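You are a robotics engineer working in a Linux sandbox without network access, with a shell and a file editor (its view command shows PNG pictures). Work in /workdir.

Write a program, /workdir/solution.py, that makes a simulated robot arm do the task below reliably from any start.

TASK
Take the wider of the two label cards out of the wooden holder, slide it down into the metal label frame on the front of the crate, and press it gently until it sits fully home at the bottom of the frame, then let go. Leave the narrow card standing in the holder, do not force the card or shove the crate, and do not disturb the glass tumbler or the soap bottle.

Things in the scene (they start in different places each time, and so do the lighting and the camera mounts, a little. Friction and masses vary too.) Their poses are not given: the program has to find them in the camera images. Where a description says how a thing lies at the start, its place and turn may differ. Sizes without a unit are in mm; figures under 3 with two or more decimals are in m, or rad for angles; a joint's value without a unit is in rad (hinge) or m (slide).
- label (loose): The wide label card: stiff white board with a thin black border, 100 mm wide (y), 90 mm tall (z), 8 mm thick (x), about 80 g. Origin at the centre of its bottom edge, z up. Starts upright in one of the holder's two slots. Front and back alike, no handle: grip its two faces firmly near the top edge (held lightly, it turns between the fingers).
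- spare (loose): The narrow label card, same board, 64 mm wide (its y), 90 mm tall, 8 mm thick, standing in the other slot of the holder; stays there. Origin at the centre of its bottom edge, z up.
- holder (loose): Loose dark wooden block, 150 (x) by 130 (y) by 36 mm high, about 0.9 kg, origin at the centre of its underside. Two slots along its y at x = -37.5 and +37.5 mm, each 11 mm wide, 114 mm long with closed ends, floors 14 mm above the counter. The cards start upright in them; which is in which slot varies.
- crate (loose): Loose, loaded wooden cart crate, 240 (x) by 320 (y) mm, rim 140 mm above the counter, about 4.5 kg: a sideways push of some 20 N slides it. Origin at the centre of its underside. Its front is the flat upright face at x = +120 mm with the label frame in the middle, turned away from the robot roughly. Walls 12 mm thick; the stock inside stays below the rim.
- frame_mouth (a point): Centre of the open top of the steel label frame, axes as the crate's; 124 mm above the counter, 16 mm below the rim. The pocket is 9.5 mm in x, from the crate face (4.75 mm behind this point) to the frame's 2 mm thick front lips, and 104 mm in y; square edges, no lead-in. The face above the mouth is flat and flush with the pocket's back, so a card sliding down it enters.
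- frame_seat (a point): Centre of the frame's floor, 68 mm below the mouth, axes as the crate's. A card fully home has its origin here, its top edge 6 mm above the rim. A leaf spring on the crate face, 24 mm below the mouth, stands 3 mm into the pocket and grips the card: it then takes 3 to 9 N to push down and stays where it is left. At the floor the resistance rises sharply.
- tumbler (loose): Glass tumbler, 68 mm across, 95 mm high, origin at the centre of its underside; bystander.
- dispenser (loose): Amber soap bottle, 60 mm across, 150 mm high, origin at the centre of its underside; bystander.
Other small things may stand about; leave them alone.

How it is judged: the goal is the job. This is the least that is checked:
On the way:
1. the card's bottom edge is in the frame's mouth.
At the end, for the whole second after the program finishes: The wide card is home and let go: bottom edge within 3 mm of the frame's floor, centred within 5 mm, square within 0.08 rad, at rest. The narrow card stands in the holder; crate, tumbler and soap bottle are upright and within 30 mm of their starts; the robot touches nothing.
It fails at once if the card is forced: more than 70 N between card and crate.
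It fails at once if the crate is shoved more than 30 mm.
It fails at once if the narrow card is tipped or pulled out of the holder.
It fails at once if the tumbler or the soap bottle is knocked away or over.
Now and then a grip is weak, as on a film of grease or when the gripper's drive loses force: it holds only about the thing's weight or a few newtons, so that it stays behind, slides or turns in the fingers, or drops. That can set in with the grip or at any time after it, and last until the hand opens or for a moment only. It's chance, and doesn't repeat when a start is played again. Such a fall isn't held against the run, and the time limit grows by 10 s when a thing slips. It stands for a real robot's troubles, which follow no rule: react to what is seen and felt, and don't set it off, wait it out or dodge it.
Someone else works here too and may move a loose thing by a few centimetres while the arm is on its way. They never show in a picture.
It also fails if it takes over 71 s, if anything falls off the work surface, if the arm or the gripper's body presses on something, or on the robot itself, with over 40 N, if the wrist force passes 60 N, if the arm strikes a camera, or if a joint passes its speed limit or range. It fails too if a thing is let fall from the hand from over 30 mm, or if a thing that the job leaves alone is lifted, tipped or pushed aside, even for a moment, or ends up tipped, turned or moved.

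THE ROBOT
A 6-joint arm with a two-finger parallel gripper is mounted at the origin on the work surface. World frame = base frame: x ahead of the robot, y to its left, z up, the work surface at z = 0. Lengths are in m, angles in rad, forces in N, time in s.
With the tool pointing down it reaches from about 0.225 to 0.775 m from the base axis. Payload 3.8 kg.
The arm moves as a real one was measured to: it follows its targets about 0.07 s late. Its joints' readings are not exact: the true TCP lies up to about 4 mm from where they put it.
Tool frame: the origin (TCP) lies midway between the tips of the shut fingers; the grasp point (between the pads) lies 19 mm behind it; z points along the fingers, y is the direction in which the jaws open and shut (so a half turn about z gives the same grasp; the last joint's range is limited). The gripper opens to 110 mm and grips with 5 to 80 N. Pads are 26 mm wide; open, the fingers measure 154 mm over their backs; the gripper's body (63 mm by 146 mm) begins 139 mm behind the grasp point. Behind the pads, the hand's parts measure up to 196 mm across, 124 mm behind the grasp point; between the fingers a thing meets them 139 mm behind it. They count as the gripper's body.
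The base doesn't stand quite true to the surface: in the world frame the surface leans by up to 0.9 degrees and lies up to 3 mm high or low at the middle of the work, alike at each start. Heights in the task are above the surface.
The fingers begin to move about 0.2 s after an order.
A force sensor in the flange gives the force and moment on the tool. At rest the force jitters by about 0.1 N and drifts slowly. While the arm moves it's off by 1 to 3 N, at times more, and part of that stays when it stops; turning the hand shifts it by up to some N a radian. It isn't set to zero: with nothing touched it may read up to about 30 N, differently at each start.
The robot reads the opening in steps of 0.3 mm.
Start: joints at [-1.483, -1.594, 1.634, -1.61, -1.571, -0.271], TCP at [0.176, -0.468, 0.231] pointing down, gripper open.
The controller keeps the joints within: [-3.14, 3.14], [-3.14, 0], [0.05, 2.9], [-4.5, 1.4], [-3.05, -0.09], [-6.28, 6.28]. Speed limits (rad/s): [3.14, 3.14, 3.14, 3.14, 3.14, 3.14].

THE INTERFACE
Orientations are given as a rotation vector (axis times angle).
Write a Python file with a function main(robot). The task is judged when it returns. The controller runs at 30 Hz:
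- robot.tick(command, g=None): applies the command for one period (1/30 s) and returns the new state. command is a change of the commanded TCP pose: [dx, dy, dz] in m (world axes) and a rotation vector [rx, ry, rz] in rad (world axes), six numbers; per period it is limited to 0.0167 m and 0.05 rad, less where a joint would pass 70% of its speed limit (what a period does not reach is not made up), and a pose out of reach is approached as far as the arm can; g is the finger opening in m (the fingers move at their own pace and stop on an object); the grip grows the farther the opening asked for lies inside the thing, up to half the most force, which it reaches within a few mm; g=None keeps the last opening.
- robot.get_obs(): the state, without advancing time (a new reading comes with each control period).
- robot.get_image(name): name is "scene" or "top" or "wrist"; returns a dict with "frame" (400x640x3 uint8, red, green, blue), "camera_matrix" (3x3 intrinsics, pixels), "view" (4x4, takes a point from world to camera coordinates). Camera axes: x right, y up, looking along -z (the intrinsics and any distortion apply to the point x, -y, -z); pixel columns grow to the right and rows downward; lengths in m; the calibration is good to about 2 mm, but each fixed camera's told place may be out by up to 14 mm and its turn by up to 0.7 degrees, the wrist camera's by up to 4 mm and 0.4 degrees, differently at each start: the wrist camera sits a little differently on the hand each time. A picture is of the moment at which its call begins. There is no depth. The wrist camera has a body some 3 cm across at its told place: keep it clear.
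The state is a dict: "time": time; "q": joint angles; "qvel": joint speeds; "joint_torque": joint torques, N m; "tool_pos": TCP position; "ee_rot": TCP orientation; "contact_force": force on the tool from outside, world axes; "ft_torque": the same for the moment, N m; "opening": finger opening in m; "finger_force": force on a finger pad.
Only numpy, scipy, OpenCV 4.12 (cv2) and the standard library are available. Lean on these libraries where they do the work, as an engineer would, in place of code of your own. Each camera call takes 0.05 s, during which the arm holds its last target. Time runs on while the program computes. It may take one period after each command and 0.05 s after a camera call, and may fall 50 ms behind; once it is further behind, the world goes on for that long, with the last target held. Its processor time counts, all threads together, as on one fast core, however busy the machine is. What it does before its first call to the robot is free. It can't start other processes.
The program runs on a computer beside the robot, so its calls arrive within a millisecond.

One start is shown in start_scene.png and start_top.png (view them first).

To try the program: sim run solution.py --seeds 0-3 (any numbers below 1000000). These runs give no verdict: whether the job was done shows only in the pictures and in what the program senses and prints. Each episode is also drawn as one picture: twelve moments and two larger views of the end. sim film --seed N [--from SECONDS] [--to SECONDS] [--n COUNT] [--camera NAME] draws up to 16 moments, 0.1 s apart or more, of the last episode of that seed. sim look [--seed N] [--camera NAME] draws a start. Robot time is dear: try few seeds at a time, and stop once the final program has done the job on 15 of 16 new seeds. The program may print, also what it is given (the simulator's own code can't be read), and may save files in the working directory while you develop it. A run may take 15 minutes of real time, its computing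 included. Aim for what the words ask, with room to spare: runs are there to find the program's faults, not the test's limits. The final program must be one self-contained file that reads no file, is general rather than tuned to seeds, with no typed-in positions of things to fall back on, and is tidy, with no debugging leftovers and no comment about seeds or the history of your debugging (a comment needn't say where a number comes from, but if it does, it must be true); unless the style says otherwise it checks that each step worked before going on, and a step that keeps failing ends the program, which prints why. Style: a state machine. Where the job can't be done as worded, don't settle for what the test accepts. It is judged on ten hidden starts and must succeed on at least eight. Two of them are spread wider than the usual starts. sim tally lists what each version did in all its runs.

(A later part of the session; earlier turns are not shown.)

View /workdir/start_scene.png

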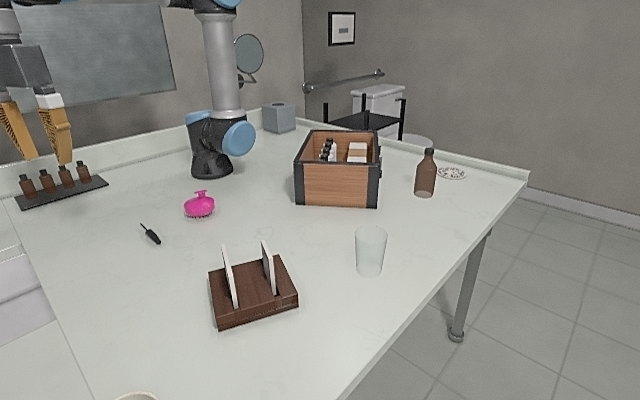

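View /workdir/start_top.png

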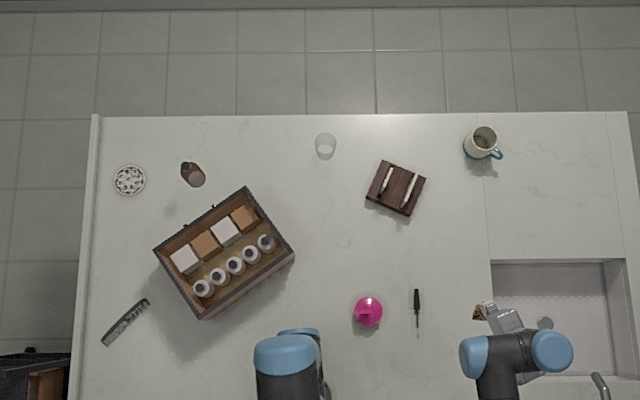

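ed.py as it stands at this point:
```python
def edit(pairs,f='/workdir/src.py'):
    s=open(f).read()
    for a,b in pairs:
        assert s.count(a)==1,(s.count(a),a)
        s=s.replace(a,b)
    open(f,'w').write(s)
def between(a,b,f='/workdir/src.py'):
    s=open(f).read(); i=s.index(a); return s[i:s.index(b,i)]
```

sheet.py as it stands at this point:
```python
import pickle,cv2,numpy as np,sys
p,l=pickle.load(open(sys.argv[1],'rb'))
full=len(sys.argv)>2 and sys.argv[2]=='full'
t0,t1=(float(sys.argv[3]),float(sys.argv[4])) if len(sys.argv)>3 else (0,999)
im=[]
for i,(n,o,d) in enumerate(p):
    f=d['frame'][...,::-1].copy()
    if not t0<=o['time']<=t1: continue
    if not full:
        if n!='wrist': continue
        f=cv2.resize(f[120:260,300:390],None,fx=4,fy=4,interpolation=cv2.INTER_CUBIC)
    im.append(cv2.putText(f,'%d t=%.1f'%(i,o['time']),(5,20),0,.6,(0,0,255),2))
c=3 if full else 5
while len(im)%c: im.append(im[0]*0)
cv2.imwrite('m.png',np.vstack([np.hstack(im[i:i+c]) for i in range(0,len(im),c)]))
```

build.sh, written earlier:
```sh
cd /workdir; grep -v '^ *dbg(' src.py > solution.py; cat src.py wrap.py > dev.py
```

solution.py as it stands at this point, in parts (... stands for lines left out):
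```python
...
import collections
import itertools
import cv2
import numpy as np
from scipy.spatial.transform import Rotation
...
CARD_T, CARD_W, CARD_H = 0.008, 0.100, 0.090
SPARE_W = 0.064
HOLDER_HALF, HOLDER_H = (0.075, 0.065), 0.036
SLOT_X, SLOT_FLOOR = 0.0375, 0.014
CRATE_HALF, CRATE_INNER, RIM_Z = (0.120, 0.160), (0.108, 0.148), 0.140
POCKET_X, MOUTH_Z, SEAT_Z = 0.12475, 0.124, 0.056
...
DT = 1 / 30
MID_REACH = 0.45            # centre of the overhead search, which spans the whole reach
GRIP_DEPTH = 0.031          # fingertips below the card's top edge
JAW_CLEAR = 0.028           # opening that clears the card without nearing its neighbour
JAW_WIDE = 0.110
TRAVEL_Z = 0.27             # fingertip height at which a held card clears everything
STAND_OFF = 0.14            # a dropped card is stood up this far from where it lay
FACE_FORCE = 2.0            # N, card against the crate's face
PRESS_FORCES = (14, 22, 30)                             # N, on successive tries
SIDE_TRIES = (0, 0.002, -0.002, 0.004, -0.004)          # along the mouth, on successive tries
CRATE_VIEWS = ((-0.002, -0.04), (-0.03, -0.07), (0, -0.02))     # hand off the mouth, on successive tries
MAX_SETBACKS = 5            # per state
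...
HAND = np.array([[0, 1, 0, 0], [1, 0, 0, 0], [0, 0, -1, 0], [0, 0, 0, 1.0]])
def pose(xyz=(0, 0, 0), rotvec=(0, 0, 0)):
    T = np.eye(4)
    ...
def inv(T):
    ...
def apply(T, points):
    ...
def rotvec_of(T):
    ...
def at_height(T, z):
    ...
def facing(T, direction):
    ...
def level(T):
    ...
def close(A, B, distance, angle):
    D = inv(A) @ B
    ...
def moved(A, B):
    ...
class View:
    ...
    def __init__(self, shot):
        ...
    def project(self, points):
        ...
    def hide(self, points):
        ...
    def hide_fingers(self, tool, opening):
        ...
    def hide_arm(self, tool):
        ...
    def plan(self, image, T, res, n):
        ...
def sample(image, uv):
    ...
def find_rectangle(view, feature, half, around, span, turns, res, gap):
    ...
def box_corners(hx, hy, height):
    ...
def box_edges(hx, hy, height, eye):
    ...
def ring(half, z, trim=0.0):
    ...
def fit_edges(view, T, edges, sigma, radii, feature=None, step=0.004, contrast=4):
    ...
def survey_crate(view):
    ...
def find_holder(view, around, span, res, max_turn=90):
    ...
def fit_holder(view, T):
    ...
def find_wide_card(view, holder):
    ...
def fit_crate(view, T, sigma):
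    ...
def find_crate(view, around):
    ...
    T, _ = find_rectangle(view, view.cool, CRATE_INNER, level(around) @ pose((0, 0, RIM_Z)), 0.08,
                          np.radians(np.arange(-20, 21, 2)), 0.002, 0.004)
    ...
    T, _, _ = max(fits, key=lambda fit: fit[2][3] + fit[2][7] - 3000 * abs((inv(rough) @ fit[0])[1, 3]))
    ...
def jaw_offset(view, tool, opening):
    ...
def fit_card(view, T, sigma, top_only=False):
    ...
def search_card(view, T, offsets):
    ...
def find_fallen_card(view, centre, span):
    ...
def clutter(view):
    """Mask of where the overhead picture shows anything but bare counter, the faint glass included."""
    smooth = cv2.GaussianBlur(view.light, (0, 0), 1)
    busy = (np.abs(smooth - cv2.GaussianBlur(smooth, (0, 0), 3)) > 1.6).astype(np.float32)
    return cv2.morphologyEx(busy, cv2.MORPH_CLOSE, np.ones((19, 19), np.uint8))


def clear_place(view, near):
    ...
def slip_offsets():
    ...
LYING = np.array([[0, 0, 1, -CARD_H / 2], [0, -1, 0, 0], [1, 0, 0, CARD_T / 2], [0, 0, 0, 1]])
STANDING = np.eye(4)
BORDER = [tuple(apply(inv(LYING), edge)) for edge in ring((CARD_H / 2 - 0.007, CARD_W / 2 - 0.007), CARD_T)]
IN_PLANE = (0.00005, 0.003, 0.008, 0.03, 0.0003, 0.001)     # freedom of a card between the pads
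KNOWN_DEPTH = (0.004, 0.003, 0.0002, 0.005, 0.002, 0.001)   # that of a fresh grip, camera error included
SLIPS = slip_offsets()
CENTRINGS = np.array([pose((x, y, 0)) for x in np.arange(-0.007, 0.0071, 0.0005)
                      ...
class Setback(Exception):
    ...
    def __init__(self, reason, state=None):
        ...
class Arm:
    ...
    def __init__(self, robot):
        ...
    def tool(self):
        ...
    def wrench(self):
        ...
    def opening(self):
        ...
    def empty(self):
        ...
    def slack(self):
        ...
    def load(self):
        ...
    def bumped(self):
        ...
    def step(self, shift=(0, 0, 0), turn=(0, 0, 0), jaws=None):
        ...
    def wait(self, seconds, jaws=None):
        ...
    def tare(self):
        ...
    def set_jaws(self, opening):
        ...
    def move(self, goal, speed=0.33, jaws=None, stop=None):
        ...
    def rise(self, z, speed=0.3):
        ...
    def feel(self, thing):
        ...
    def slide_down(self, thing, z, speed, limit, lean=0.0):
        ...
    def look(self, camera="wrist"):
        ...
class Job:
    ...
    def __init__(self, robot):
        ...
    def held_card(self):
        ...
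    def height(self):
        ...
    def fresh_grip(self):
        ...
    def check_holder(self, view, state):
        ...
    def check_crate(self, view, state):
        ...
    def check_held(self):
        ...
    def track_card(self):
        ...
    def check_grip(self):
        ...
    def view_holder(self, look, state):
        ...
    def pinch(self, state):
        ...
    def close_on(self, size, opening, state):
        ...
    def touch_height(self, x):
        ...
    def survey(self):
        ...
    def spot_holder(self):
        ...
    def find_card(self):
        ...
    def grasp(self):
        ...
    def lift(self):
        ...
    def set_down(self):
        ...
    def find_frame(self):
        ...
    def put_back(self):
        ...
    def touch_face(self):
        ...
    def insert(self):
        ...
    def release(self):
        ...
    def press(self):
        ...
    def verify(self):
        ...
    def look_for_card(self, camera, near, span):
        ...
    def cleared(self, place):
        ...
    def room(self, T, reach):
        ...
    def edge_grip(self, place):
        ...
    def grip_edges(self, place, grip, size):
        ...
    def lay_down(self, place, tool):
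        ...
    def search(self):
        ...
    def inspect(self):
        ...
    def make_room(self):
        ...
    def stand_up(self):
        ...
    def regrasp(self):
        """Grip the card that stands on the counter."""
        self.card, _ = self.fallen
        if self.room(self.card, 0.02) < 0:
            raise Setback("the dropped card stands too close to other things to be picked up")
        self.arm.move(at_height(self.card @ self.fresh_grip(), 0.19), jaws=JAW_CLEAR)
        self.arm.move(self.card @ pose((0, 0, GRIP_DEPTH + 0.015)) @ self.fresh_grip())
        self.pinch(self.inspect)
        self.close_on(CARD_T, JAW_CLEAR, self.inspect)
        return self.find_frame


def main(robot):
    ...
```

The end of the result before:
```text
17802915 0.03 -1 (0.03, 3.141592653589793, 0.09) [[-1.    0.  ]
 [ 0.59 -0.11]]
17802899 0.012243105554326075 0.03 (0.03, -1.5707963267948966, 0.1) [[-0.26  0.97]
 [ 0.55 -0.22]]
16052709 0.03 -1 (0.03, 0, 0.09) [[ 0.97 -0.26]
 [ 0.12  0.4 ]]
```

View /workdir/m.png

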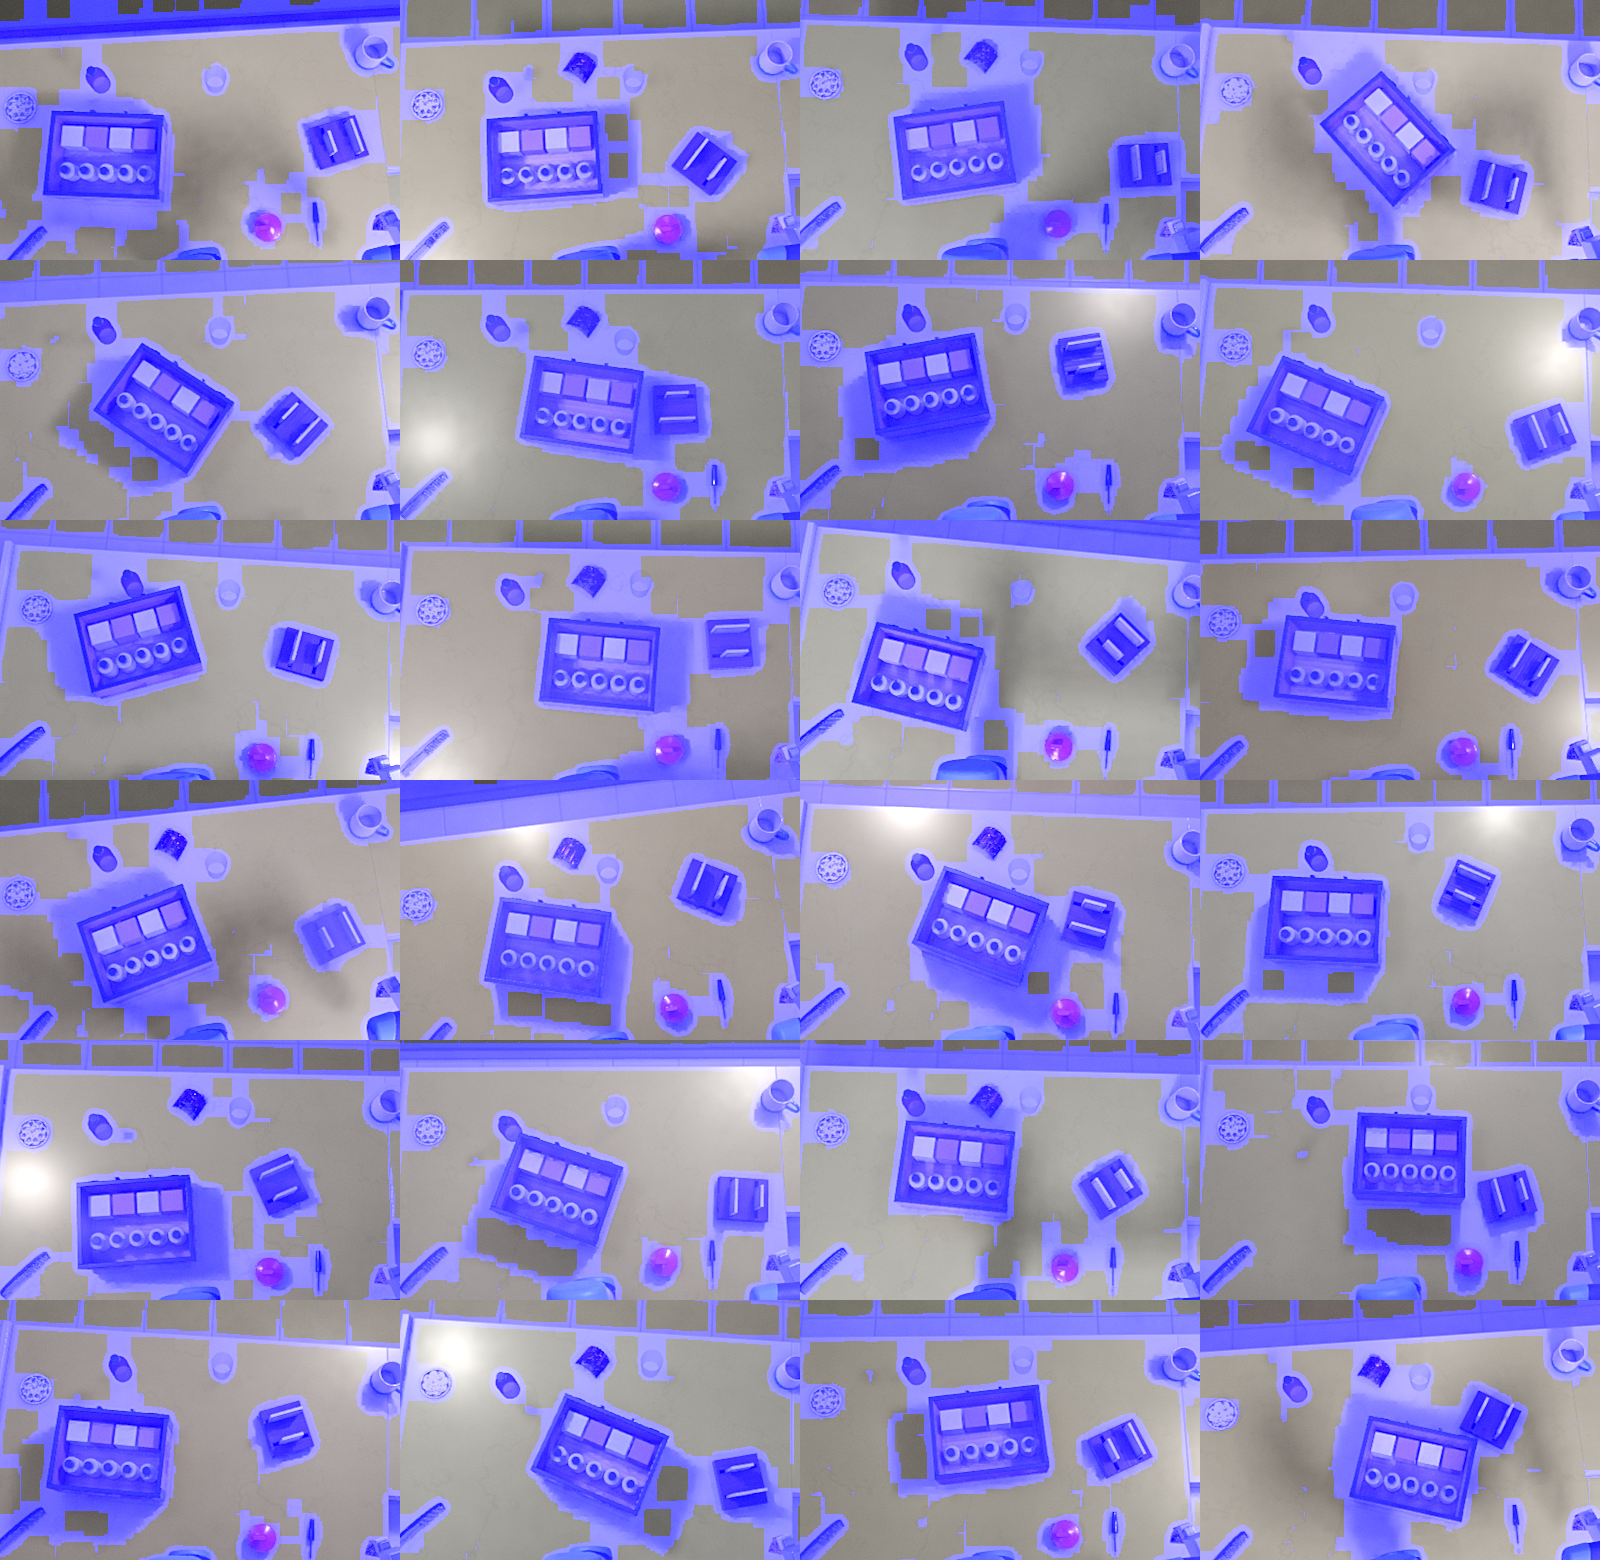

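```bash
cd /workdir; python3 - <<'E'
from ed import *
edit([("> 1.6).astype","> 1.9).astype"),("np.ones((19, 19)","np.ones((17, 17)"),
("        if self.room(self.card, 0.02) < 0:","        if self.clearing is None and self.room(self.card, 0.02) < 0:")])
E
sh build.sh; cat dev.py inj2.py > test2.py; sim run test2.py --seeds 9,18 | grep -vE "^    (holder|cards|card |closed|crate|jaw|face|entered|final|lift |track|release|inserted|pressed|heights)"; sim tally | tail -1
```

```text
seed 9: ran (59.61 s, 0.64 s of it while the program computed)
  peaks (forces smoothed over 0.04 s; joint_speed as a share of its limit): {'wrist_N': 14.04, 'joint_speed': 0.64}
  printed:
    LOG data/run_20404301.pkl
    == 0.0 survey 0.1105 0
    == 0.0 spot_holder 0.1105 0
    == 0.0 find_card 0.1105 0
    == 1.5 grasp 0.0279 0
    == 4.6 lift 0.006 40
    == 6.5 ff 0.006 40
    share 0.02
    ff: the card has slipped out of the fingers; on to search
    == 7.2 search 0.0013 0
    == 8.0 inspect 0.0262 0
    == 9.9 make_room 0.0279 0
    clear 0.0405
    counter [-0.12 -1.99 -1.72][179.98   0.04   0.02]
    laid [ 0.08 -0.03 -4.57][0.01 0.02 0.  ] [-2.7  -2.37 15.06 -1.54  0.84 -0.06] 0.0971
    == 21.0 inspect 0.1099 0
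    == 22.5 stand_up 0.1099 0
    counter [12.95 -1.89  9.21][166.29  -0.02 -68.91]
    laid [ 2.95  0.08 -2.69][-0.01  0.04  0.03] [ 0.16 -1.44  4.68 -0.16 -1.16 -0.31] 0.0958
    == 31.8 inspect 0.1099 0
    == 34.4 regrasp 0.1099 0
    == 38.2 find_frame 0.006 40
    slipped [ 0.    0.73 -7.42][-0.49  0.    0.  ] 0.98
    == 41.0 touch_face 0.0057 40
    == 44.5 insert 0.0057 40
    == 47.5 release 0.0057 40
    == 48.2 press 0.0279 0
    == 53.8 verify 0.0003 9
    done: the card is home, its top edge 6.0 mm above the rim
seed 18: ran (63.49 s, 1.19 s of it while the program computed)
  peaks (forces smoothed over 0.04 s; joint_speed as a share of its limit): {'wrist_N': 13.56, 'joint_speed': 0.64}
  printed:
    LOG data/run_20404293.pkl
    == 0.0 survey 0.1105 0
    == 0.0 spot_holder 0.1105 0
    == 0.0 find_card 0.1105 0
    == 2.1 grasp 0.0279 0
    == 5.2 lift 0.006 40
    == 7.1 ff 0.006 40
    share 0.02
    ff: the card has slipped out of the fingers; on to search
    == 8.2 search 0.0013 0
    == 11.5 inspect 0.0279 0
    == 13.6 make_room 0.0279 0
    clear 0.0166
    counter [-0.1  -0.87 -2.69][179.98   0.03  -0.02]
    laid [-0.13  0.09 -0.55][-0.   -0.01 -0.01] [ 1.79 -0.26  7.59 -0.53 -0.7   0.07] 0.0971
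    == 24.4 inspect 0.1099 0
    == 25.9 stand_up 0.1099 0
    counter [12.75 -0.84  3.45][-166.26   -0.07   68.96]
    laid [-0.21 -0.23  0.45][-0.04  0.01  0.07] [-0.51  1.58  4.33  0.38 -1.04  0.32] 0.0931
    == 36.4 inspect 0.1099 0
    == 39.1 regrasp 0.1099 0
    == 42.9 find_frame 0.0057 40
    == 45.3 touch_face 0.0057 40
    == 48.5 insert 0.0057 40
    == 51.2 release 0.0057 40
    == 51.8 press 0.0279 0
    == 57.7 verify 0.0003 9
    done: the card is home, its top edge 6.0 mm above the rim
seed 9 drawn, picture: /workdir/pics/film_60_9.png
seed 18 drawn, picture: /workdir/pics/film_60_18.png
2 run
The program as it stands hasn't run.
```

```bash
cd /workdir; sim tally | tail -3
```

```text
version 13, solution.py: 18 runs, on seeds 212,214,300-315; peak wrist force 16 N, highest fall 0 mm, largest shift of a thing to be left alone 0 mm
version 14, test2.py: 2 runs, on seeds 9,18; peak wrist force 14 N, highest fall 161 mm, largest shift of a thing to be left alone 11 mm
The program as it stands hasn't run.
```

```bash
cd /workdir; for s in 9 18; do sim look --seed $s --camera top; done | awk '{print $2}' > l2.txt; python3 - <<'E'
import cv2,numpy as np
R=[]
for s,f in zip((9,18),open('l2.txt')):
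    im=cv2.imread(f'pics/film_60_{s}.png')
    t=lambda k:im[k//4*225:k//4*225+225,k%4*300:k%4*300+300,1]
    R.append(np.hstack([cv2.resize(np.dstack([t(0),t(k),t(0)])[50:200,30:270],None,fx=2.6,fy=2.6,interpolation=cv2.INTER_CUBIC) for k in (2,4,11)]))
    a=cv2.resize(cv2.imread(f.strip()),(720,450));R.append(cv2.copyMakeBorder(np.hstack([a,im[675:,600:]]),0,0,0,R[-1].shape[1]-1320,0))
cv2.imwrite('m.png',np.vstack(R))
E
cp m.png m2.png; python3 sheet.py data/run_20404301.pkl full 7 42
```

View /workdir/m2.png

View /workdir/m.png

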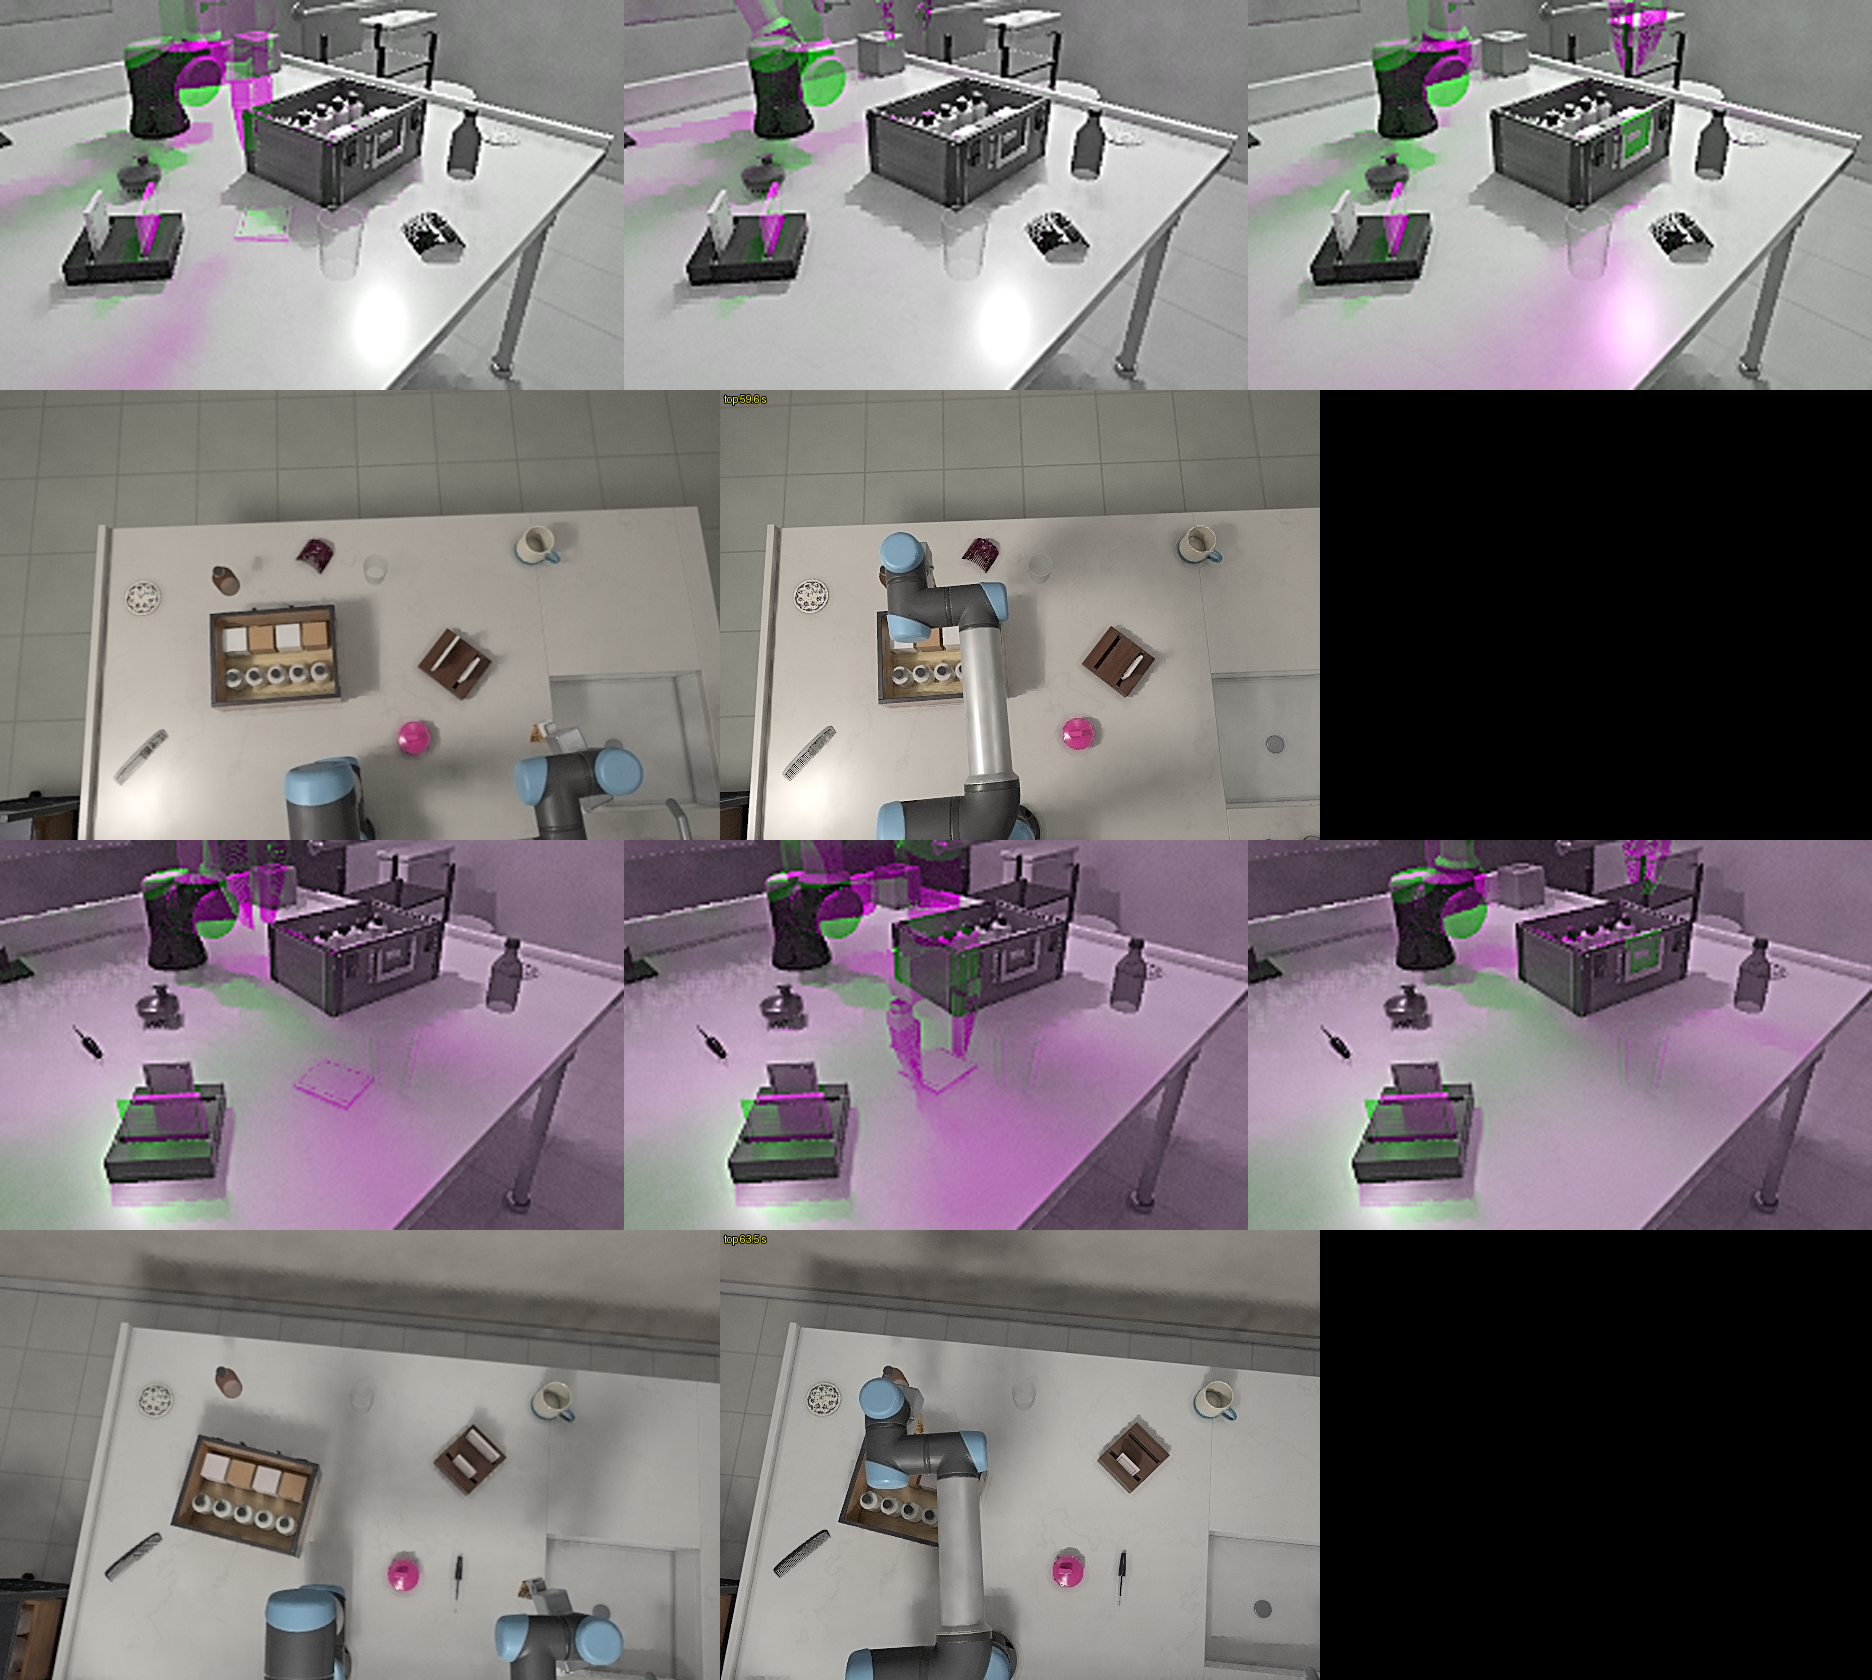

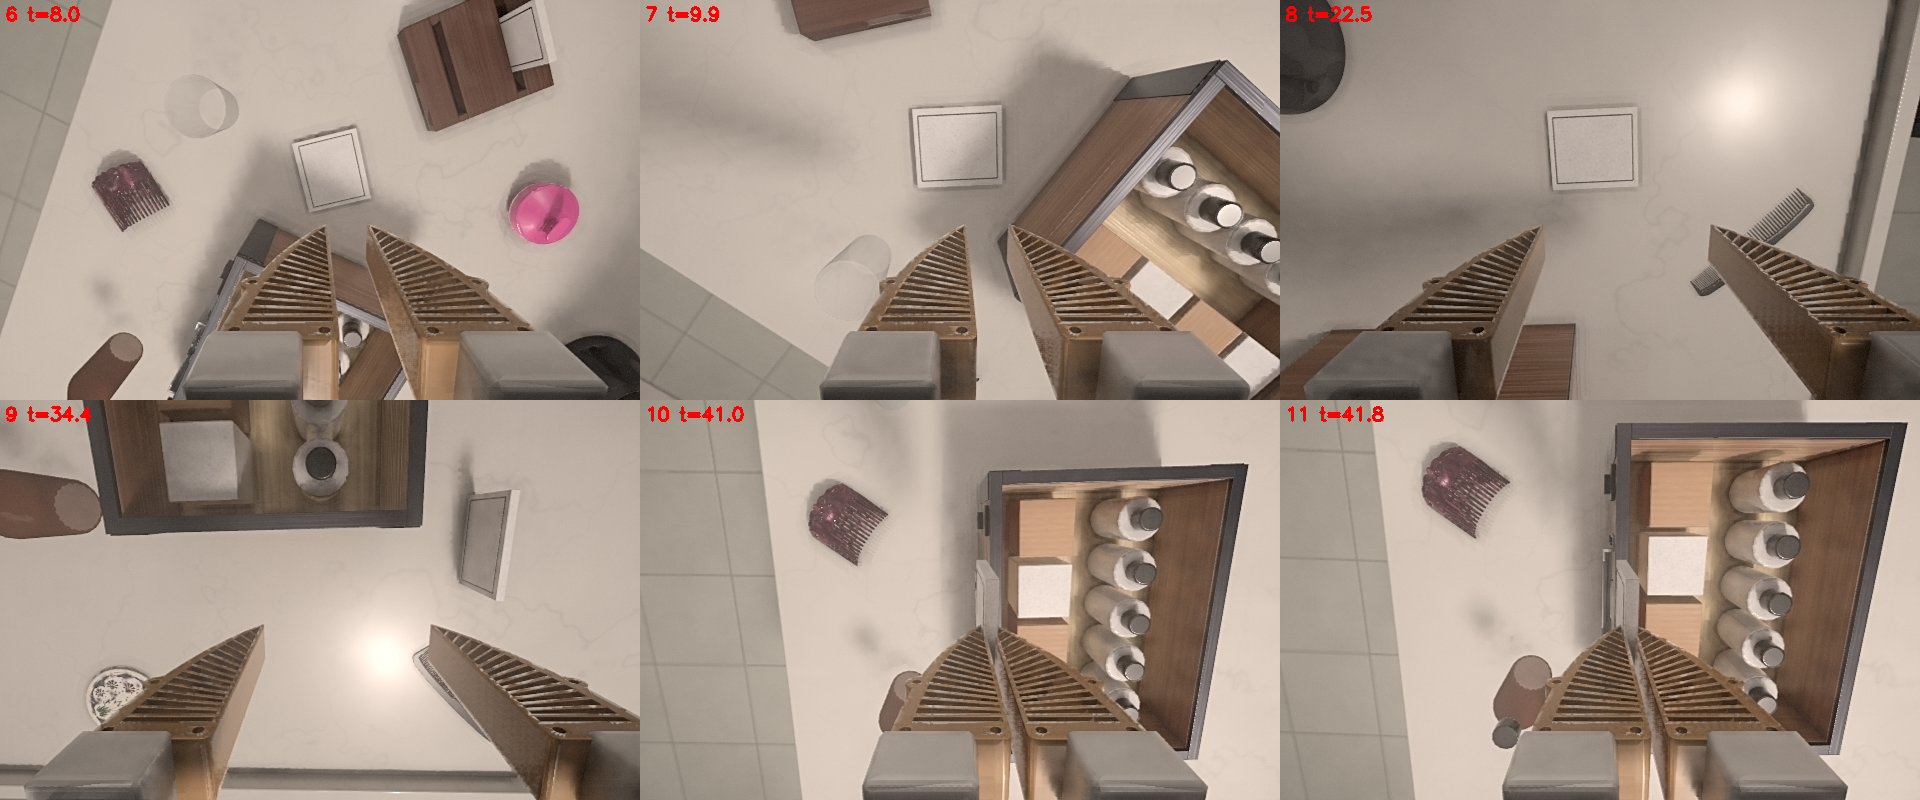

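```bash
cd /workdir; md5sum solution.py; grep -nE "dbg|seed|open\(|pickle" solution.py; awk 'length>120' solution.py; for r in 400-403 404-407; do sim run solution.py --seeds $r | grep -vE "drawn|printed"; done
```

```text
b1034813844d6853a87b30481b80505d  solution.py
seed 400: ran (27.19 s, 0.23 s of it while the program computed)
  peaks (forces smoothed over 0.04 s; joint_speed as a share of its limit): {'wrist_N': 14.12, 'joint_speed': 0.42}
    done: the card is home, its top edge 6.0 mm above the rim
seed 401: ran (26.77 s, 0.27 s of it while the program computed)
  peaks (forces smoothed over 0.04 s; joint_speed as a share of its limit): {'wrist_N': 14.14, 'joint_speed': 0.57}
    done: the card is home, its top edge 5.8 mm above the rim
seed 402: ran (27.12 s, 0.26 s of it while the program computed)
  peaks (forces smoothed over 0.04 s; joint_speed as a share of its limit): {'wrist_N': 14.18, 'joint_speed': 0.53}
    done: the card is home, its top edge 6.0 mm above the rim
seed 403: ran (27.41 s, 0.21 s of it while the program computed)
  peaks (forces smoothed over 0.04 s; joint_speed as a share of its limit): {'wrist_N': 14.62, 'joint_speed': 0.26}
    done: the card is home, its top edge 5.7 mm above the rim
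4 run
seed 404: ran (27.47 s, 0.17 s of it while the program computed)
  peaks (forces smoothed over 0.04 s; joint_speed as a share of its limit): {'wrist_N': 15.1, 'joint_speed': 0.6}
    done: the card is home, its top edge 5.8 mm above the rim
seed 405: ran (27.3 s, 0.2 s of it while the program computed)
  peaks (forces smoothed over 0.04 s; joint_speed as a share of its limit): {'wrist_N': 14.58, 'joint_speed': 0.27}
    done: the card is home, its top edge 5.8 mm above the rim
seed 406: ran (26.86 s, 0.06 s of it while the program computed)
  peaks (forces smoothed over 0.04 s; joint_speed as a share of its limit): {'wrist_N': 14.95, 'joint_speed': 0.52}
    done: the card is home, its top edge 5.8 mm above the rim
seed 407: ran (27.19 s, 0.09 s of it while the program computed)
  peaks (forces smoothed over 0.04 s; joint_speed as a share of its limit): {'wrist_N': 15.03, 'joint_speed': 0.43}
    done: the card is home, its top edge 6.0 mm above the rim
4 run
```

```bash
cd /workdir; for r in 408-411 412-415; do sim run solution.py --seeds $r | grep -vE "drawn|printed"; done; sim tally | tail -1; python3 - <<'E'
import cv2,glob,numpy as np
D=[]
for s in range(400,416):
    im=cv2.imread(glob.glob(f'pics/film_*_{s}.png')[0])
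    a,b=im[:225,:300],im[450:675,900:]
    o=np.hstack([np.dstack([a[...,1],b[...,1],a[...,1]]),im[760:985,240:400]])
    D.append(cv2.putText(o.copy(),str(s),(5,215),0,.6,(0,0,255),2))
cv2.imwrite('m2.png',np.vstack([np.hstack(D[i:i+4]) for i in range(0,16,4)]))
E
```

View /workdir/m2.png

```text
seed 408: ran (33.44 s, 0.28 s of it while the program computed)
  peaks (forces smoothed over 0.04 s; joint_speed as a share of its limit): {'wrist_N': 15.66, 'joint_speed': 0.61}
    lift: the grip has gone slack; on to set_down
    done: the card is home, its top edge 5.4 mm above the rim
seed 409: ran (26.58 s, 0.25 s of it while the program computed)
  peaks (forces smoothed over 0.04 s; joint_speed as a share of its limit): {'wrist_N': 14.86, 'joint_speed': 0.32}
    done: the card is home, its top edge 5.8 mm above the rim
seed 410: ran (27.06 s, 0.16 s of it while the program computed)
  peaks (forces smoothed over 0.04 s; joint_speed as a share of its limit): {'wrist_N': 14.49, 'joint_speed': 0.29}
    done: the card is home, its top edge 6.0 mm above the rim
seed 411: ran (27.69 s, 0.09 s of it while the program computed)
  peaks (forces smoothed over 0.04 s; joint_speed as a share of its limit): {'wrist_N': 14.5, 'joint_speed': 0.28}
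    done: the card is home, its top edge 5.5 mm above the rim
4 run
seed 412: ran (26.97 s, 0.23 s of it while the program computed)
  peaks (forces smoothed over 0.04 s; joint_speed as a share of its limit): {'wrist_N': 13.54, 'joint_speed': 0.59}
    done: the card is home, its top edge 5.8 mm above the rim
seed 413: ran (17.02 s, 0.17 s of it while the program computed)
  peaks (forces smoothed over 0.04 s; joint_speed as a share of its limit): {'wrist_N': 1.71, 'joint_speed': 0.58}
    grasp: the holder has moved; on to find_card
    grasp: the holder has moved; on to find_card
    grasp: the holder has moved; on to find_card
    grasp: the holder has moved; on to find_card
    grasp: the holder has moved; on to find_card
    giving up in grasp: the holder has moved
seed 414: ran (27.07 s, 0.21 s of it while the program computed)
  peaks (forces smoothed over 0.04 s; joint_speed as a share of its limit): {'wrist_N': 14.53, 'joint_speed': 0.57}
    done: the card is home, its top edge 6.0 mm above the rim
seed 415: ran (26.13 s, 0.2 s of it while the program computed)
  peaks (forces smoothed over 0.04 s; joint_speed as a share of its limit): {'wrist_N': 14.37, 'joint_speed': 0.51}
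    done: the card is home, its top edge 5.8 mm above the rim
4 run
version 15, solution.py as it stands: 16 runs, on seeds 400-415; peak wrist force 16 N, highest fall 0 mm, largest shift of a thing to be left alone 0 mm
```

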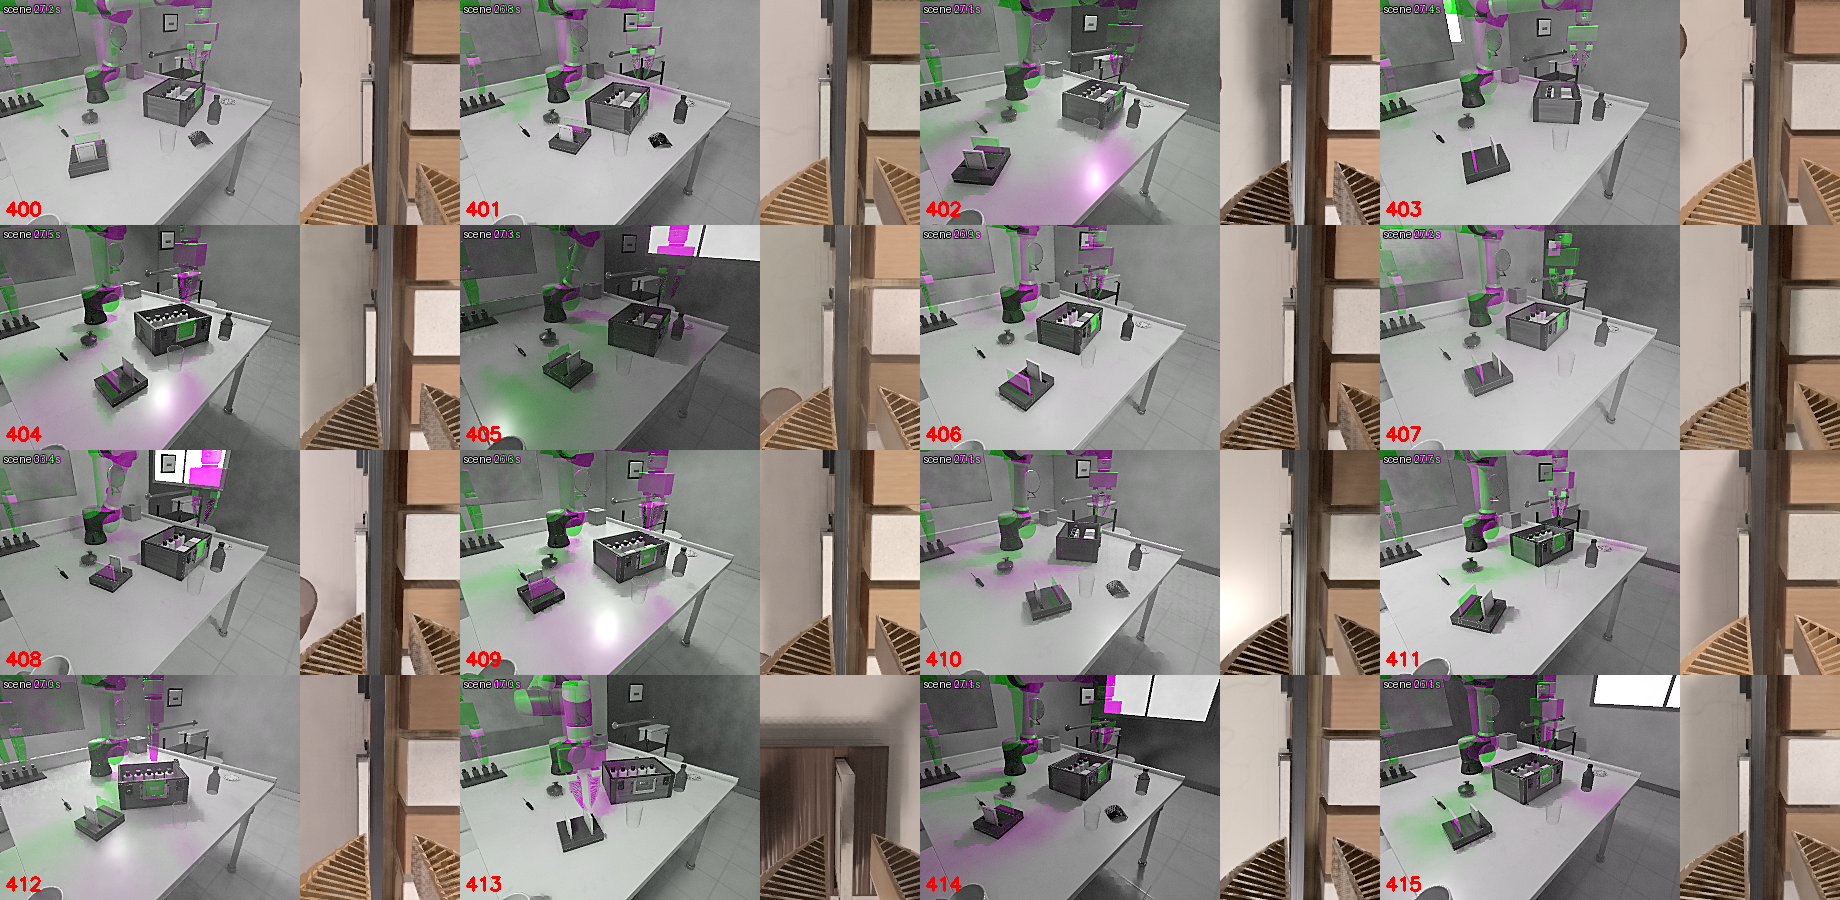

